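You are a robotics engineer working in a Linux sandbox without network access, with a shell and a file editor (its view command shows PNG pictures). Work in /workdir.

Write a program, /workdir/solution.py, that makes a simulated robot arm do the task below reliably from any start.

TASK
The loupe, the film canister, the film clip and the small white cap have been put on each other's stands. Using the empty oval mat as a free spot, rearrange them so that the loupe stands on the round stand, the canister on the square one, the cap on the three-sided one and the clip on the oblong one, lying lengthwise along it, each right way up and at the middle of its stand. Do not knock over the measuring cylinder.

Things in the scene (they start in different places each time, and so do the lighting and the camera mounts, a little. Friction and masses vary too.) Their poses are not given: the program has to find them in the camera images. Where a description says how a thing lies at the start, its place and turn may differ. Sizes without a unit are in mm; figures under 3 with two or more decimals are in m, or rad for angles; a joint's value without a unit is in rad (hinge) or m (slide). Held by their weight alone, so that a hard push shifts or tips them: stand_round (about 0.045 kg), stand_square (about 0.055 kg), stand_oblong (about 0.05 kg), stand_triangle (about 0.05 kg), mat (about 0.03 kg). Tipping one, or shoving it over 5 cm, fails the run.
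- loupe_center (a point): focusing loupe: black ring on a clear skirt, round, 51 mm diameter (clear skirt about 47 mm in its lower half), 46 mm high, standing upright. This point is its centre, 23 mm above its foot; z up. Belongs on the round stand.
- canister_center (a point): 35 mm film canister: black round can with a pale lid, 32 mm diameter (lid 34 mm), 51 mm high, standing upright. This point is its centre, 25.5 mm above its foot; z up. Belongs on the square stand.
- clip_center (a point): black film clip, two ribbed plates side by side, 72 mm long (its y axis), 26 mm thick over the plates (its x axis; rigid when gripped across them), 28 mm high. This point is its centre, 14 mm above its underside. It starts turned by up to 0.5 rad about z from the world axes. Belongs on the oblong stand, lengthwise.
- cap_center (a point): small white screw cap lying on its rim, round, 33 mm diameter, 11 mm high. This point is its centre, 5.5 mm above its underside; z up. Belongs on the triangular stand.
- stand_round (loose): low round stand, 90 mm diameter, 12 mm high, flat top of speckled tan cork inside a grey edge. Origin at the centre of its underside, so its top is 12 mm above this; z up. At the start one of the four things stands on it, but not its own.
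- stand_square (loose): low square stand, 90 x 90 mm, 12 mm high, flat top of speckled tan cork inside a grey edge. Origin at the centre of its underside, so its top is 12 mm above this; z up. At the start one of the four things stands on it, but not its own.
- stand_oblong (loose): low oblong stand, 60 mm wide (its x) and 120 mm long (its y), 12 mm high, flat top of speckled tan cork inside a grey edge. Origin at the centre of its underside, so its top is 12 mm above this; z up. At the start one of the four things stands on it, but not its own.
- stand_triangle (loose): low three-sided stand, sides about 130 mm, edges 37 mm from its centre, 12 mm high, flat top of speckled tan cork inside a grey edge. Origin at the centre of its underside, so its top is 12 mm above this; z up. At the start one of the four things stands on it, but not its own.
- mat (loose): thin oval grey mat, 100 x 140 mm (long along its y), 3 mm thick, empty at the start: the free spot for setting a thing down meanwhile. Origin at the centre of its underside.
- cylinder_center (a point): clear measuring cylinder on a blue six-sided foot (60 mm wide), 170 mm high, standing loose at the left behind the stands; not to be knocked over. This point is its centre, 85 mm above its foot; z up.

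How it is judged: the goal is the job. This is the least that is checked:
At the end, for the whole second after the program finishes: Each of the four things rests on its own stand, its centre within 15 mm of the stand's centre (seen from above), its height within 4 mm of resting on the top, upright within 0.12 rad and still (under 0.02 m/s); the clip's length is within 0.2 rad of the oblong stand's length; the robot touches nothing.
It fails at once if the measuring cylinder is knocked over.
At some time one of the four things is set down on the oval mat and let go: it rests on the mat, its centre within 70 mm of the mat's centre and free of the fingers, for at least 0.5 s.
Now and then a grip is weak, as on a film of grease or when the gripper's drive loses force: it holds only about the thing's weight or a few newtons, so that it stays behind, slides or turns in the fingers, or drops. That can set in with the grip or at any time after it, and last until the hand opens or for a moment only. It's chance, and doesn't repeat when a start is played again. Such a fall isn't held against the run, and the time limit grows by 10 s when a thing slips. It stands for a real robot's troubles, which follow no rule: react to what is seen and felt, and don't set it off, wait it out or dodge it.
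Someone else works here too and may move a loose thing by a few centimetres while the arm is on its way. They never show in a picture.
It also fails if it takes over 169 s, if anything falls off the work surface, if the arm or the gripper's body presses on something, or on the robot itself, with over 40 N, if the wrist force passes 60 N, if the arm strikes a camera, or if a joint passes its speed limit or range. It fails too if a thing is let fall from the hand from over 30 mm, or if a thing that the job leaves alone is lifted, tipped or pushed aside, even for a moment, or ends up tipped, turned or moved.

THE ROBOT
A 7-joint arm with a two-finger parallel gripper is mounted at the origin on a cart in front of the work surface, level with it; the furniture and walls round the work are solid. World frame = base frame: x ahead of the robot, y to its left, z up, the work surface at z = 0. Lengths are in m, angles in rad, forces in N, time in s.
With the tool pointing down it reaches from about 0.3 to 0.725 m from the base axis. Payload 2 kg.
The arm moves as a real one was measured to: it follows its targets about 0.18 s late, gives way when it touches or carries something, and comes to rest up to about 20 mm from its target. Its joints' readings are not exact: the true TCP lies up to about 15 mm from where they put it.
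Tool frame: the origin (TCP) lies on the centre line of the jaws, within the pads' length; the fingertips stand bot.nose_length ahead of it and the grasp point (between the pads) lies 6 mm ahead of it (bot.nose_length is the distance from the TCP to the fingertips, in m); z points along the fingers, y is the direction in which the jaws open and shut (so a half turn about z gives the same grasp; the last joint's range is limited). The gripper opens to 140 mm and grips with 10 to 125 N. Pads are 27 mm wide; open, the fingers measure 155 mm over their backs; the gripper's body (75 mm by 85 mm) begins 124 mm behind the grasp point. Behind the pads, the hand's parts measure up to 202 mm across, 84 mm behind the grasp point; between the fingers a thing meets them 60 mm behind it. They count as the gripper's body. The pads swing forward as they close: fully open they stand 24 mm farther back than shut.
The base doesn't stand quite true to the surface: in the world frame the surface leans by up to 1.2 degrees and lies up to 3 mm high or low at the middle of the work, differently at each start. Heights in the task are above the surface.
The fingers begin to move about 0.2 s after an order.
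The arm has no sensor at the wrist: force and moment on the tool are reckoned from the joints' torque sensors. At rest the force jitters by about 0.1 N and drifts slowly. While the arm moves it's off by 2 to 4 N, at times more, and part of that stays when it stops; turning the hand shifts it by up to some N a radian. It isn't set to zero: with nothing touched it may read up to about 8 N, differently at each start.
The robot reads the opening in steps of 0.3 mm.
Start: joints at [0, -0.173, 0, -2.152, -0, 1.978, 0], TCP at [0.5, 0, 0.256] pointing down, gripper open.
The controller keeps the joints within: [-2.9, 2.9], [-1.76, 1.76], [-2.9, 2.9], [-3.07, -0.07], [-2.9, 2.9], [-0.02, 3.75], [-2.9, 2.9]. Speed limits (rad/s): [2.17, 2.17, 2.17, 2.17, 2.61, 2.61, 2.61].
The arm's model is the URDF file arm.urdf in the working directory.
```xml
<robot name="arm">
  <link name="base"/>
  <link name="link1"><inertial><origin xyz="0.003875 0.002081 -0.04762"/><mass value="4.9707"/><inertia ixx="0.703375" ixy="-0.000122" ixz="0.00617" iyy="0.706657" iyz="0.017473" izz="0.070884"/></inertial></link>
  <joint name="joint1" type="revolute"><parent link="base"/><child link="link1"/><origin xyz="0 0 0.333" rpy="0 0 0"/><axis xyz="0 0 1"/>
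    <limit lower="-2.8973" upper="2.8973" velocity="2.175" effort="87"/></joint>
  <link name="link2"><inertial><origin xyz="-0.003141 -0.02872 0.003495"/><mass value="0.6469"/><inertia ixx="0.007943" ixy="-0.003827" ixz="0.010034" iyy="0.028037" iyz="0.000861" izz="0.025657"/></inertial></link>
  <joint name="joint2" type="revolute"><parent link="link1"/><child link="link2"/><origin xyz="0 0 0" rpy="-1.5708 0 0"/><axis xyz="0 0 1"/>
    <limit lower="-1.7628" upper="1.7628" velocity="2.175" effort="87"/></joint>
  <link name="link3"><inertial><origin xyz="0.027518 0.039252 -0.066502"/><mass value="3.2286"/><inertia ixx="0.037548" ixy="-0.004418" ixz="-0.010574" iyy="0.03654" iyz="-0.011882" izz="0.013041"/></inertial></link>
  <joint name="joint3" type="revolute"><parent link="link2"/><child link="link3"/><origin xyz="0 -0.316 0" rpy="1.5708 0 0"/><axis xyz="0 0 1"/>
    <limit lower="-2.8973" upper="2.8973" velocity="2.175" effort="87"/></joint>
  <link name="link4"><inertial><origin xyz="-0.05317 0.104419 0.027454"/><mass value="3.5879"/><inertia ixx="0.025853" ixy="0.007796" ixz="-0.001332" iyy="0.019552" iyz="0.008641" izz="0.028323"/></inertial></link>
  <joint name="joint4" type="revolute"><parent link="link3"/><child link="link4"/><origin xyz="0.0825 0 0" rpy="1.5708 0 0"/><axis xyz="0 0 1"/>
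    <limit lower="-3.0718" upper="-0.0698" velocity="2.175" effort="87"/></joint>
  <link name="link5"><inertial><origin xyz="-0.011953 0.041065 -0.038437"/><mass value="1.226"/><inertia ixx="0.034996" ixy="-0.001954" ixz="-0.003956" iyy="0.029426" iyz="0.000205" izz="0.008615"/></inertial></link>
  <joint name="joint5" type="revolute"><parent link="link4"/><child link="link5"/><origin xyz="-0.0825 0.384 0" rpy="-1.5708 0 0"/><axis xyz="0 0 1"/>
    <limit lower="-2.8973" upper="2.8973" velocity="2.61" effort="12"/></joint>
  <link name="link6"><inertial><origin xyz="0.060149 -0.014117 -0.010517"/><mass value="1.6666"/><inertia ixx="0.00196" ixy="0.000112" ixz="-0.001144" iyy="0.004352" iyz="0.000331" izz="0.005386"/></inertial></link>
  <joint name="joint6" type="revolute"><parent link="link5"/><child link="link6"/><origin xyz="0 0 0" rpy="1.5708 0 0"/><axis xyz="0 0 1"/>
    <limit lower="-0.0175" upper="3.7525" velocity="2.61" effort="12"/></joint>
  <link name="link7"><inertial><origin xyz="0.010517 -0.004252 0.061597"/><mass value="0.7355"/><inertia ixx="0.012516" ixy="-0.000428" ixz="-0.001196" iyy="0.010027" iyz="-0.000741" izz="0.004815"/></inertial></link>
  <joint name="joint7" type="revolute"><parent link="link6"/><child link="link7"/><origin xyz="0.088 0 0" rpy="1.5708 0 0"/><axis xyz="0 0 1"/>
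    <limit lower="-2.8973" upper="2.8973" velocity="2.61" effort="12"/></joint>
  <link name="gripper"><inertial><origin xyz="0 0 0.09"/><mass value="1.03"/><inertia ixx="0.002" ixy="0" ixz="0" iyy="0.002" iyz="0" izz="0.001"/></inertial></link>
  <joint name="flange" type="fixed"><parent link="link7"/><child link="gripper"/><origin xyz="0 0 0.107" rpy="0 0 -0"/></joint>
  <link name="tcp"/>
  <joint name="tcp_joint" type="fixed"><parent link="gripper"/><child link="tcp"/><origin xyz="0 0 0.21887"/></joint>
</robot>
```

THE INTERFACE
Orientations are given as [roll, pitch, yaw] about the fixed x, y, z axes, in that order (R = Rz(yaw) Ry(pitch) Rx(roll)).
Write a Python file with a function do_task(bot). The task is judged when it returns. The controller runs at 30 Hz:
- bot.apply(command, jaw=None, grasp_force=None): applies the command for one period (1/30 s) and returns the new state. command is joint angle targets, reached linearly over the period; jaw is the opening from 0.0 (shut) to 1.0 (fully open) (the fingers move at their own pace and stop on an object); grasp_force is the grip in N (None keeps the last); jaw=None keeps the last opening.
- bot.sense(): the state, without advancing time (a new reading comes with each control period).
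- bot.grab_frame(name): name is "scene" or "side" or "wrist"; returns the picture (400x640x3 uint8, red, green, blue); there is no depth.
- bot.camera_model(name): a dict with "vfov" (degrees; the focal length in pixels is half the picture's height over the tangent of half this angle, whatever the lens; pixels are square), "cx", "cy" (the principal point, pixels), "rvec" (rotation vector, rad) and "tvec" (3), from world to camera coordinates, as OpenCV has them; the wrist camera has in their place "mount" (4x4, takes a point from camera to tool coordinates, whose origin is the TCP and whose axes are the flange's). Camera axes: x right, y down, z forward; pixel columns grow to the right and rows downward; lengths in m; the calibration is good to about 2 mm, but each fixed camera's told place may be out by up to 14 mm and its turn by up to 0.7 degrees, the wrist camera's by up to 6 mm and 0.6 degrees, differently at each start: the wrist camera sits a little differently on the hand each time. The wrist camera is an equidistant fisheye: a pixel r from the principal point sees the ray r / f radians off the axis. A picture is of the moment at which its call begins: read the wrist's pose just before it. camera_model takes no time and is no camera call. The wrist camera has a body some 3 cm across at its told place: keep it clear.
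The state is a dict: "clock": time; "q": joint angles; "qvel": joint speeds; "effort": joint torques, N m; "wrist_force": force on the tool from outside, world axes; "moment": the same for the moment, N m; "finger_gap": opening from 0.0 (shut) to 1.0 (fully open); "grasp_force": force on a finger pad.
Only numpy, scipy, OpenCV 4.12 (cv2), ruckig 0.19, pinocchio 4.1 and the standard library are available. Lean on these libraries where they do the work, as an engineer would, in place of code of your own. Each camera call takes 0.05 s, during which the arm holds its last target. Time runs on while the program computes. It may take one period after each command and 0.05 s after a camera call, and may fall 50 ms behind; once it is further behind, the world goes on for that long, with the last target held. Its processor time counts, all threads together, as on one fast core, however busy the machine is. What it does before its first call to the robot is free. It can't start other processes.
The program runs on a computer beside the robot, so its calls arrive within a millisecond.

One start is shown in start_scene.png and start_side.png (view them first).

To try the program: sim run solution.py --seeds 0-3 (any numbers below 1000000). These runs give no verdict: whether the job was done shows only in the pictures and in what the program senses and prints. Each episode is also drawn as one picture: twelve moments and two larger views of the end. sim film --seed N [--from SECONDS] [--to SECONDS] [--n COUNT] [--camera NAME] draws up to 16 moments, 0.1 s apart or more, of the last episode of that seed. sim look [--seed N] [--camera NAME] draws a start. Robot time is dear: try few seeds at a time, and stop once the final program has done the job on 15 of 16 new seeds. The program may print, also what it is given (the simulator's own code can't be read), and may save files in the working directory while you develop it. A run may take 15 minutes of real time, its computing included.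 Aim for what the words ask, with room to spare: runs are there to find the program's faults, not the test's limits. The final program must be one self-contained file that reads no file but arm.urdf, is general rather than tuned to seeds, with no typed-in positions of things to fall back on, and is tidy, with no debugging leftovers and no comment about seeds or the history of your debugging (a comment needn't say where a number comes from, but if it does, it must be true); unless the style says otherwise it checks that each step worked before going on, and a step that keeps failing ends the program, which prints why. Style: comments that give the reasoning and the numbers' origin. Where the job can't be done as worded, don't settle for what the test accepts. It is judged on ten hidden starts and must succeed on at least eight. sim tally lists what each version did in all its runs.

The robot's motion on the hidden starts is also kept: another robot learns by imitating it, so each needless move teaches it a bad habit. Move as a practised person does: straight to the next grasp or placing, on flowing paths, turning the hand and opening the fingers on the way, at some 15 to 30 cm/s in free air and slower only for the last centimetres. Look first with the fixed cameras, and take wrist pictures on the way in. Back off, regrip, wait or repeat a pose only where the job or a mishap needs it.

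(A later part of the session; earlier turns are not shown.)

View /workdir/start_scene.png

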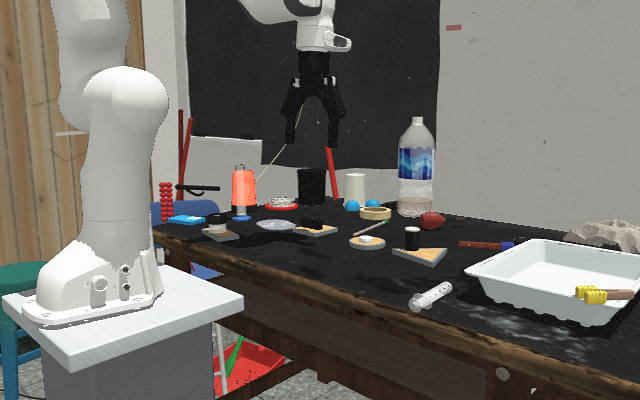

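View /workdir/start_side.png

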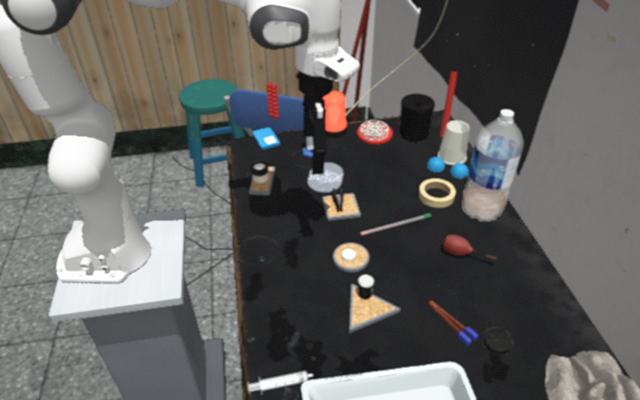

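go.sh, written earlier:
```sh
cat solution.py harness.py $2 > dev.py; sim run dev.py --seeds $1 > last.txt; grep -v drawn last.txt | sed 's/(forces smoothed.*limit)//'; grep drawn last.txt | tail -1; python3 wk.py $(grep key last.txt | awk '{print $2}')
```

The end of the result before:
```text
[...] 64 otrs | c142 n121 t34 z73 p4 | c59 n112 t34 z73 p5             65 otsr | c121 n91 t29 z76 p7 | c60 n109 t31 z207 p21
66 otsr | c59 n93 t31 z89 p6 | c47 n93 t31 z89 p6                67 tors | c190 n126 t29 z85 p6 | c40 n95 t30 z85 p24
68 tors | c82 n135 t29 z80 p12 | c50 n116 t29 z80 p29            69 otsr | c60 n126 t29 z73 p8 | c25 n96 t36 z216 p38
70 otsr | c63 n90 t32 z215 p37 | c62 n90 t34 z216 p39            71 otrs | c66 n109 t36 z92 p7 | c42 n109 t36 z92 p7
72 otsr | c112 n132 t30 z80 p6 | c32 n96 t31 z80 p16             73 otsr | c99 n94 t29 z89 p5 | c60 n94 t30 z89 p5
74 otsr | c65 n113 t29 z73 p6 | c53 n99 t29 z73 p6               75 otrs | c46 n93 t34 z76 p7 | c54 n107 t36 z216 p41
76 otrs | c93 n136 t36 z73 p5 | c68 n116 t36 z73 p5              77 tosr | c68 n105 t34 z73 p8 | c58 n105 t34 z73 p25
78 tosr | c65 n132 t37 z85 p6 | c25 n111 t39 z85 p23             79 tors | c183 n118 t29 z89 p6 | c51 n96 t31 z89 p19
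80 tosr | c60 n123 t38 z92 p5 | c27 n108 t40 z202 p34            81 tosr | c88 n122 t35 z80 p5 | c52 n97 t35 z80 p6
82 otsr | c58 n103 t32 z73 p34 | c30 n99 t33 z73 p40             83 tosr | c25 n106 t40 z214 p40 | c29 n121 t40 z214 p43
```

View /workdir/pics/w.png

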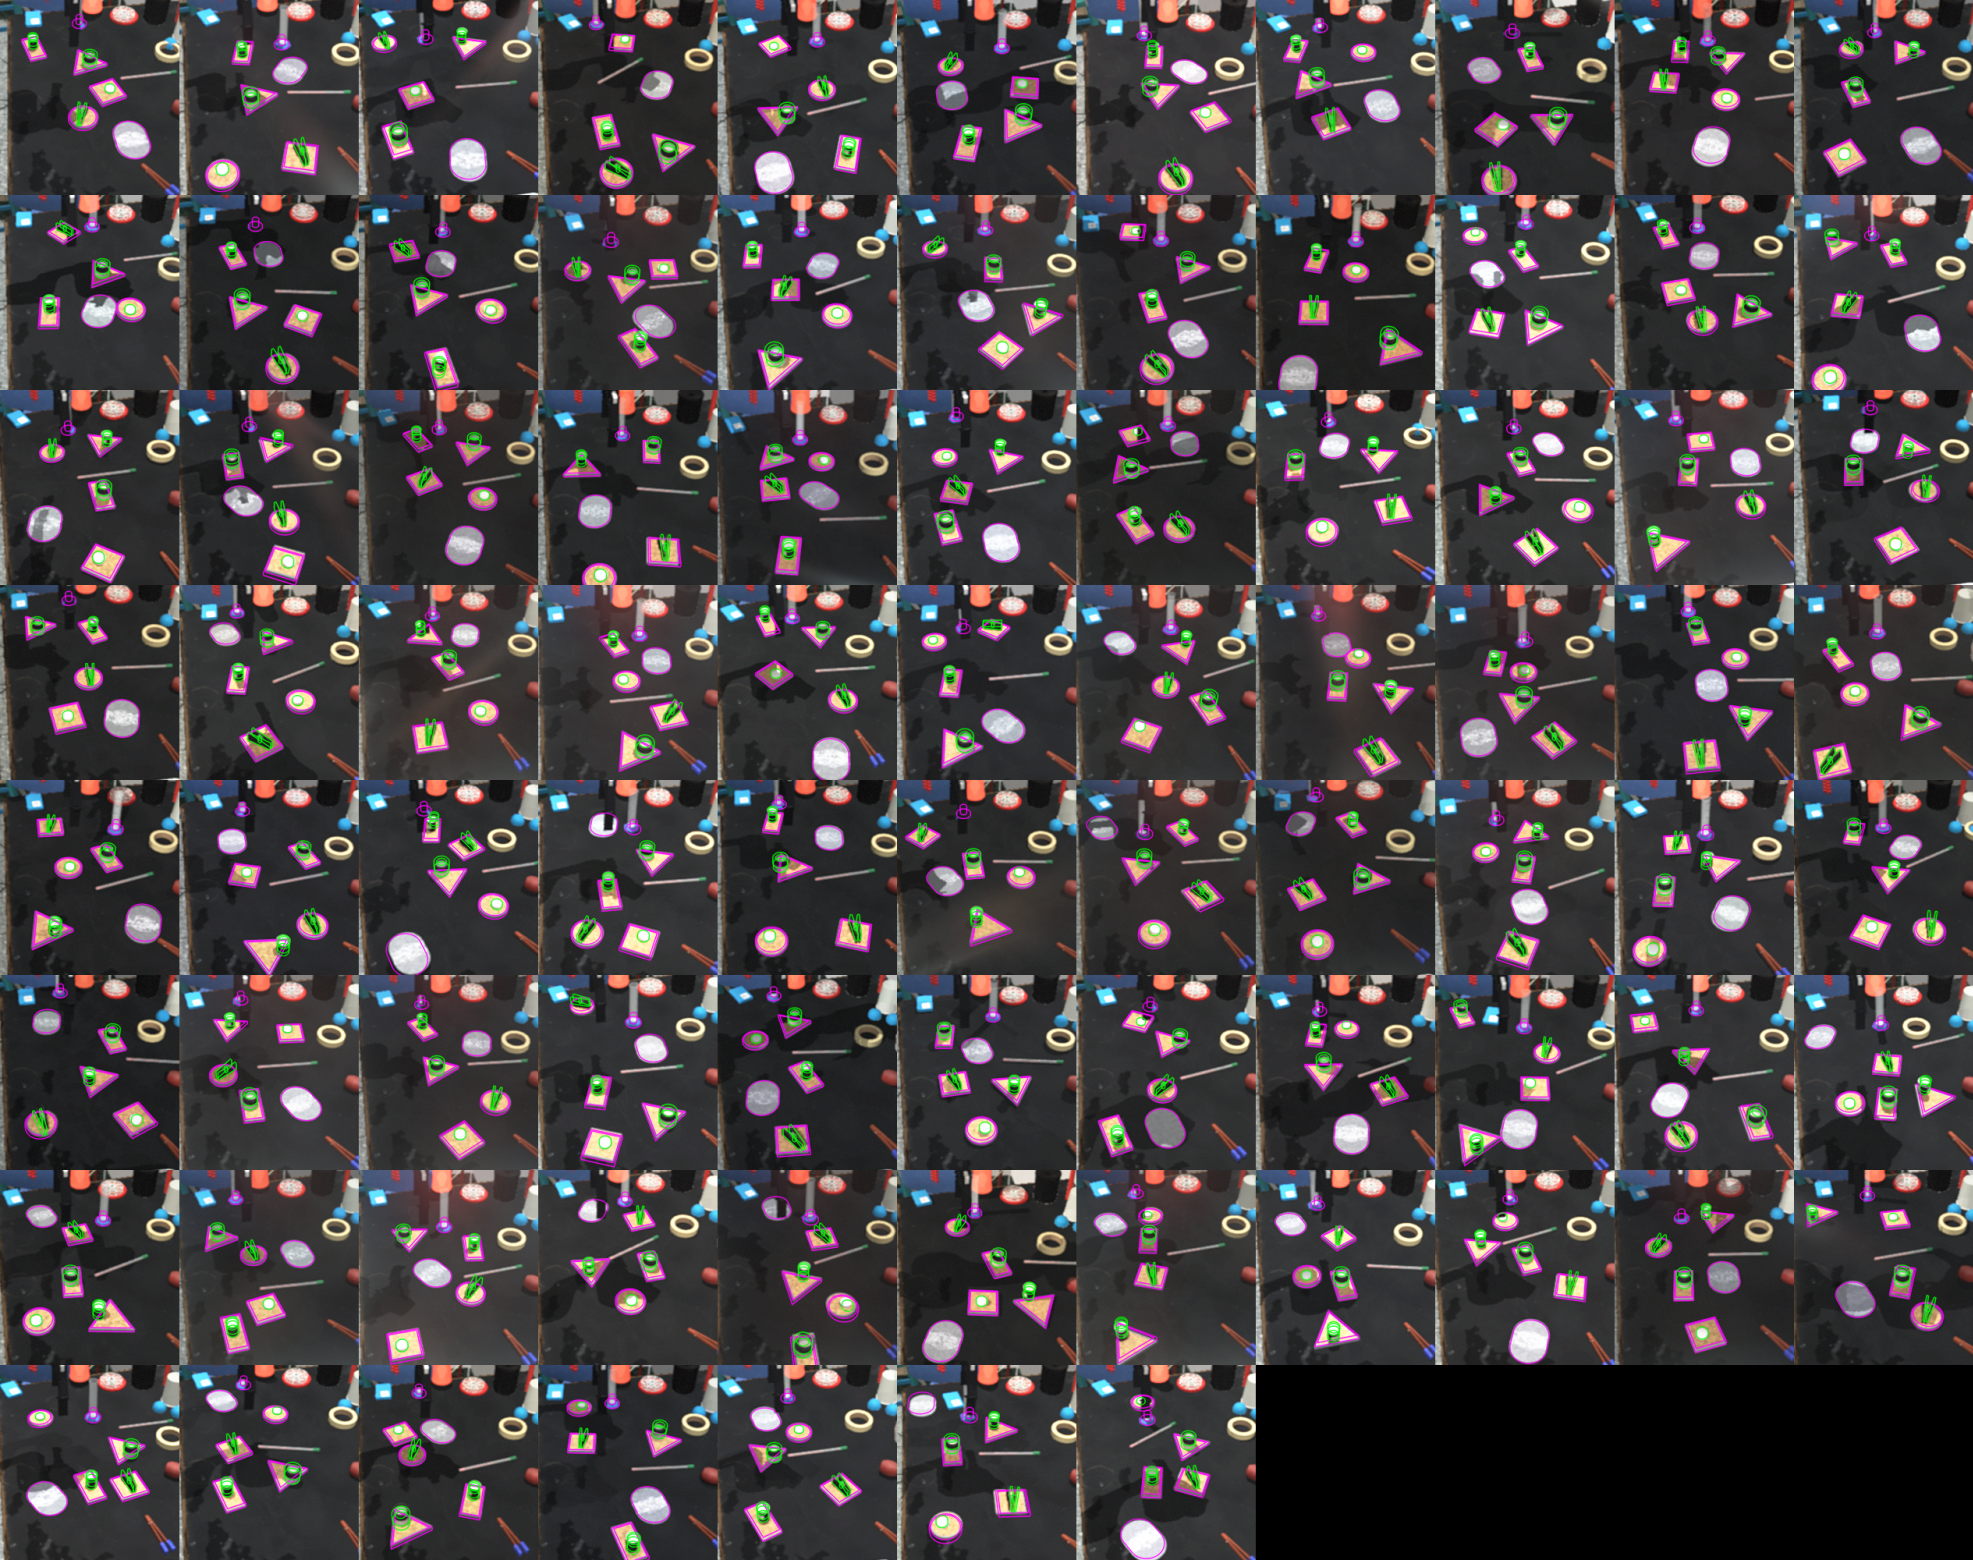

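```bash
cd /workdir; python3 - <<'E'
from ed import *
with Ed() as e:
    e.r("scene.cylinder.top + HEADROOM","scene.cylinder.top + 2 * HEADROOM")
    e.r("for bow, peak in [(0, 0.5), *product((0.03, 0.06, 0.09, 0.12, 0.16), (0.5, 0.22, 0.78))]:","for bow, peak in DETOURS:")
    e.r("SHARES = np.linspace(0, 1, 33)\n","SHARES = np.linspace(0, 1, 33)  # where a path is checked: every 2 cm or so on the longest\nDETOURS = [(0, 0.5), *product((0.03, 0.06, 0.09, 0.12, 0.16), (0.5, 0.22, 0.78))]  # bow, peak\n")
    e.r('''                if cost < least and in_work_area(path.at(peak, goal)) and self.reachable(poses[::4]):''','''                inside = bow == 0 or in_work_area(path.at(peak, goal))
                if cost < least and inside and self.reachable(poses[::4]):''')
E
awk 'length>100{print FNR}' solution.py
cat > ends.py <<'E'
import cv2,numpy as np,re,sys
F=re.findall(r'picture: (\S+)',''.join(open(f).read() for f in sys.argv[2:]));O=[]
for f in F:
    im=cv2.convertScaleAbs(cv2.imread(f),alpha=1.5)
    c=np.vstack([cv2.resize(im[790:1070,770:1060],(480,464),interpolation=cv2.INTER_CUBIC)]+[cv2.resize(im[r+85:r+165,k+65:k+265],(480,192),interpolation=cv2.INTER_CUBIC) for r,k in((0,0),(450,900))]);cv2.putText(c,f[-8:-4],(5,455),0,.7,(0,255,255),2);O.append(c)
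O+=[O[0]*0]*(-len(O)%4);cv2.imwrite(sys.argv[1],np.vstack([np.hstack(O[i:i+4]) for i in range(0,len(O),4)]))
E
sh go.sh 1012; cp last.txt a.txt; sh go.sh 1014; for k in 92671 32491; do python3 an.py $k s | grep plan | awk '$NF<100'; done; python3 an.py 32491 g; python3 ends.py pics/w.png a.txt last.txt
```

View /workdir/pics/w.png

View /workdir/pics/g.png

```text
628
seed 1012: ran (44.55 s, 0.78 s of it while the program computed)
  peaks : {'wrist_N': 8.95, 'joint_speed': 0.69}
  printed:
    key 92671
    43.25 !! done: each thing was seen at the middle of its own stand
    43.25 !! END clip 2.2 canister 0.4 cap 1.2 loupe 1.3 yaw 0.01 dict_values([2, 2, 1, 1])
1 run
seed 1012 drawn, picture: /workdir/pics/film_146_1012.png
92671 contacts ['0.24', '-1.47', '0.72', '-2.22', '-1.92', '2.17']
seed 1014: ran (39.5 s, 0.65 s of it while the program computed)
  peaks : {'wrist_N': 10.12, 'joint_speed': 0.58}
  printed:
    key 32491
    23.00 !! the cap slipped from the fingers
    38.20 !! done: each thing was seen at the middle of its own stand
    38.20 !! END clip 5.0 canister 2.1 cap 1.0 loupe 1.3 yaw -0.00 dict_values([2, 1, 1, 3])
1 run
seed 1014 drawn, picture: /workdir/pics/film_147_1014.png
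32491 contacts ['-3.42', '-3.43', '-0.81', 'None', '0.34', '0.35']
   jump 3.38 square [ -1.2 -15.    0. ]
   jump 3.38 clip [  1.7 -17.7   0. ]
23.33 >plan [ 446.  -303.6   15.1 -103.5] [ 541.2  320.9   14.5 -103.5] bow [ 0. -0.] cyl [541.3 215. ] clear [431.4 415.4 399.3 383.3 367.3 351.3 335.4 319.4 303.5 287.6 271.7 255.8 240.  224.3 208.5 192.9 177.4 161.9 146.6 131.6 116.8 102.4  88.6  75.7  64.4  55.6  50.6  45.8  29.6  13.5   0.    0.    0.
28.68 >plan [ 539.8  320.4   14.8 -103.5] [ 665.8   44.4   14.6 -103.5] bow [-0. -0.] cyl [546.1 207.8] clear [ 63.   56.8  50.7  44.6  38.5  32.3  26.2  20.1  13.9   7.8   1.7   0.    0.    0.    0.    0.    0.    0.    0.    0.    0.    0.8   7.5  15.2  22.9  30.7  38.4  46.2  54.   61.7  69.5  77.3  85.1
36.83 >plan [ 447.5 -302.2   17.2 -103.5] [ 547.4  321.9   26.3 -103.5] bow [ 0. -0.] cyl [541.6 214.5] clear [430.8 414.8 398.8 382.8 366.9 351.  335.1 319.2 303.4 287.6 271.8 256.1 240.4 224.8 209.3 193.9 178.7 163.6 148.7 134.2 120.  106.5  93.7  82.2  72.4  65.3  59.3  43.1  27.   10.8   0.    0.    0.
42.07 >plan [ 547.4  321.9   28.4 -103.5] [ 547.4  321.9  120.  -103.5] bow [ 0. -0.] cyl [544.6 210.6] clear [90.2 90.2 90.2 90.2 90.2 90.2 90.2 90.2 90.2 90.2 90.2 90.2 90.2 90.2 90.2 90.2 90.2 90.2 90.2 90.2 90.2 90.2 90.2 90.2 90.2 90.2 90.2 90.2 90.2 90.2 90.2 90.2 90.2 90.2 90.2 90.2 90.2 90.2 90.2
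0.75 >plan [499.4   0.  226.6   0. ] [443.7  58.7  26.    0. ] bow [0. 0.] cyl [526.1 229.9] clear [124.9 123.5 122.1 120.7 119.3 118.  116.7 115.4 114.1 112.8 111.6 110.4 109.2 108.  106.9 105.8 104.8 103.7 102.7 101.8 100.8  99.9  99.1  98.3  97.5  96.7  96.   95.4  94.7  94.2  93.6  93.1  92.7
3.05 >plan [449.9  47.   26.2   0. ] [360.7 335.4  17.2   0. ] bow [0. 0.] cyl [519.7 241.9] clear [134.5 128.5 122.8 117.3 112.1 107.2 102.6  98.4  94.7  91.4  88.7  84.8  80.4  76.6  73.3  70.8  69.   68.1  68.   68.9  70.5  72.8  75.1  77.4  79.7  81.9  84.2  86.5  88.8  91.1  93.4  95.7  97.9
13.37 >plan [446.5  45.5  15.6  87. ] [603.6 148.7  28.  109.5] bow [ 0. -0.] cyl [524.2 239.8] clear [154.7 151.  147.3 143.7 140.2 136.7 133.4 130.1 126.9 123.8 120.9 118.  115.2 112.4 109.8 107.2 104.6 102.2  99.8  97.5  95.3  93.1  91.   89.   87.1  85.2  83.4  81.7  80.1  78.5  77.1  75.7  74.3
29.23 >plan [616.7 141.4  14.9 109.5] [358.4 332.4  17.  109.5] bow [-71.3 -96.5] cyl [520.6 238.7] clear [ 79.9  78.8  78.5  78.   77.3  76.4  75.1  73.6  71.7  69.5  66.9  65.   64.4  64.9  66.5  69.   71.3  69.3  68.   67.4  67.3  67.9  69.2  71.1  73.4  74.9  75.8  75.9  76.1  77.2  79.2  82.3  86.2
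```

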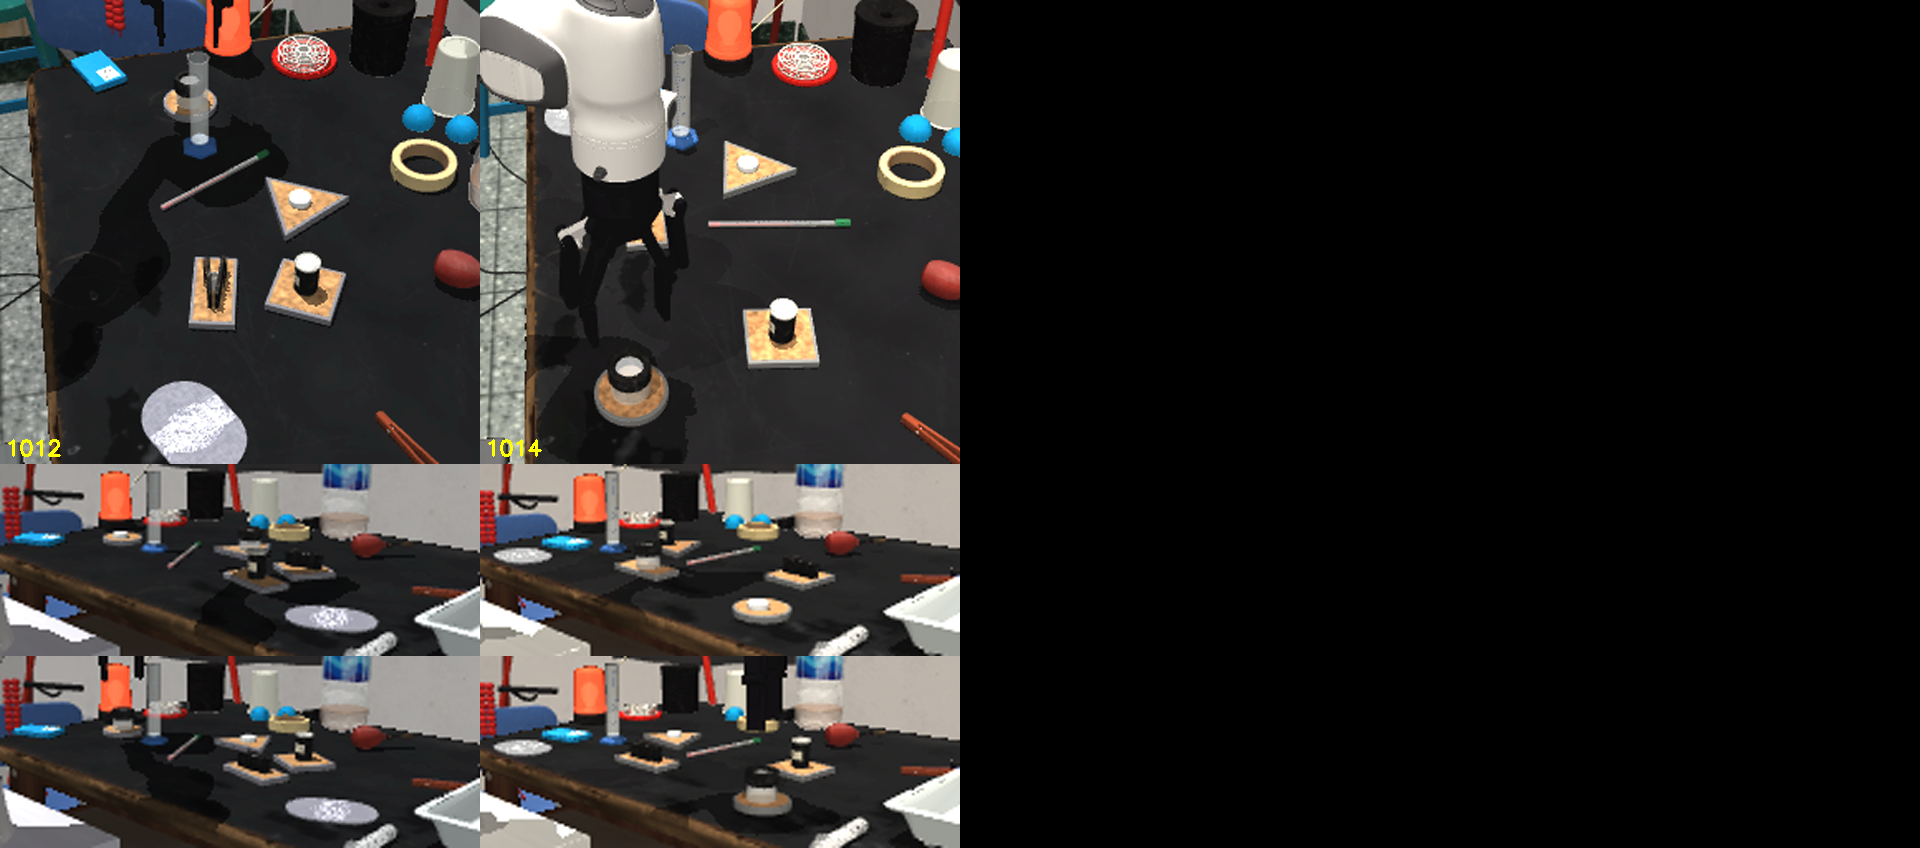

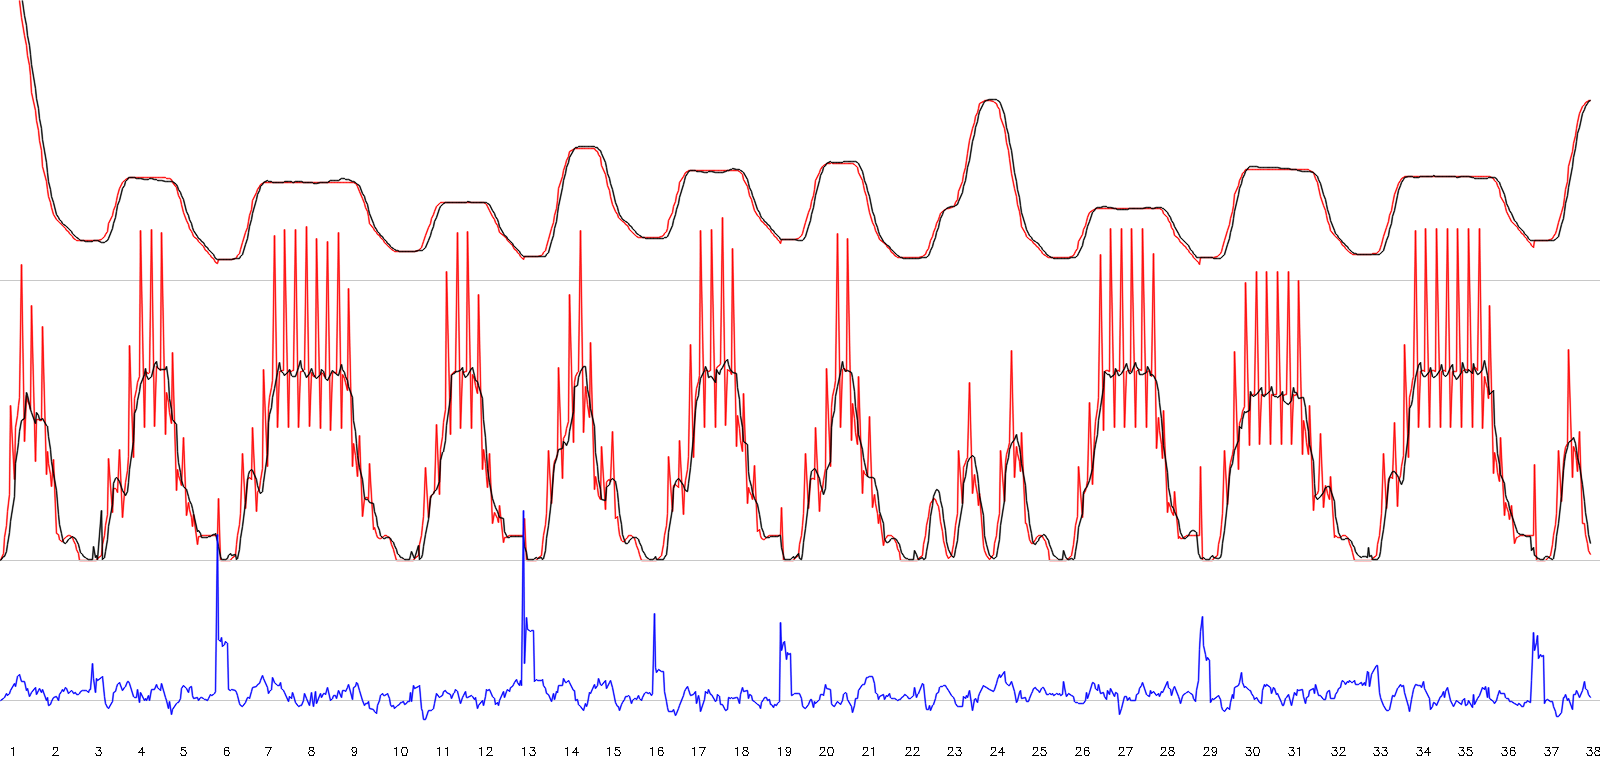

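```bash
cd /workdir; python3 - <<'E'
from ed import *
with Ed() as e:
    e.r("        command = self.command + np.clip(command - self.command, *self.MAX_SPEED * dt * np.r_[-1, 1])","        stride = self.MAX_SPEED * dt\n        command = np.clip(command, self.command - stride, self.command + stride)")
E
md5sum solution.py; sim run solution.py --seeds 2000-2007 > fin1.txt; sim run solution.py --seeds 2008-2015 > fin2.txt; cat fin1.txt fin2.txt | sed 's/(forces smoothed.*limit)//' | grep -v -E "drawn|printed"; python3 ends.py pics/o1.png fin1.txt; python3 ends.py pics/o2.png fin2.txt
```

View /workdir/pics/o1.png

View /workdir/pics/o2.png

```text
31928c928f38e47af3685a76939f5615  solution.py
seed 2000: ran (32.46 s, 0.69 s of it while the program computed)
  peaks : {'wrist_N': 9.8, 'joint_speed': 0.43}
    done: each thing was seen at the middle of its own stand
seed 2001: ran (40.58 s, 0.72 s of it while the program computed)
  peaks : {'wrist_N': 10.55, 'joint_speed': 0.55}
    done: each thing was seen at the middle of its own stand
seed 2002: ran (48.09 s, 0.64 s of it while the program computed)
  peaks : {'wrist_N': 8.18, 'joint_speed': 0.49}
    the clip needs another look
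    done: each thing was seen at the middle of its own stand
seed 2003: ran (38.53 s, 0.72 s of it while the program computed)
  peaks : {'wrist_N': 11.52, 'joint_speed': 0.52}
    done: each thing was seen at the middle of its own stand
seed 2004: ran (42.7 s, 0.7 s of it while the program computed)
  peaks : {'wrist_N': 8.84, 'joint_speed': 0.46}
    done: each thing was seen at the middle of its own stand
seed 2005: ran (37.97 s, 0.68 s of it while the program computed)
  peaks : {'wrist_N': 10.77, 'joint_speed': 0.74}
    the loupe slipped from the fingers
    done: each thing was seen at the middle of its own stand
seed 2006: ran (40.3 s, 0.88 s of it while the program computed)
  peaks : {'wrist_N': 9.18, 'joint_speed': 0.53}
    done: each thing was seen at the middle of its own stand
seed 2007: ran (41.37 s, 0.72 s of it while the program computed)
  peaks : {'wrist_N': 9.12, 'joint_speed': 0.72}
    done: each thing was seen at the middle of its own stand
8 run
seed 2008: ran (44.28 s, 0.67 s of it while the program computed)
  peaks : {'wrist_N': 8.78, 'joint_speed': 0.67}
    done: each thing was seen at the middle of its own stand
seed 2009: ran (42.44 s, 0.62 s of it while the program computed)
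  peaks : {'wrist_N': 9.29, 'joint_speed': 0.53}
    the loupe slipped from the fingers
    done: each thing was seen at the middle of its own stand
seed 2010: ran (60.3 s, 0.9 s of it while the program computed)
  peaks : {'wrist_N': 9.03, 'joint_speed': 0.79}
    the fingers shut to 0 mm, which is not the canister
    done: each thing was seen at the middle of its own stand
seed 2011: ran (34.67 s, 0.85 s of it while the program computed)
  peaks : {'wrist_N': 8.92, 'joint_speed': 0.56}
    done: each thing was seen at the middle of its own stand
seed 2012: ran (39.98 s, 0.62 s of it while the program computed)
  peaks : {'wrist_N': 8.21, 'joint_speed': 0.61}
    done: each thing was seen at the middle of its own stand
seed 2013: ran (34.05 s, 0.63 s of it while the program computed)
  peaks : {'wrist_N': 8.59, 'joint_speed': 0.42}
    done: each thing was seen at the middle of its own stand
seed 2014: ran (31.57 s, 0.64 s of it while the program computed)
  peaks : {'wrist_N': 9.3, 'joint_speed': 0.56}
    done: each thing was seen at the middle of its own stand
seed 2015: ran (37.97 s, 0.67 s of it while the program computed)
  peaks : {'wrist_N': 9.19, 'joint_speed': 0.45}
    done: each thing was seen at the middle of its own stand
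8 run
```

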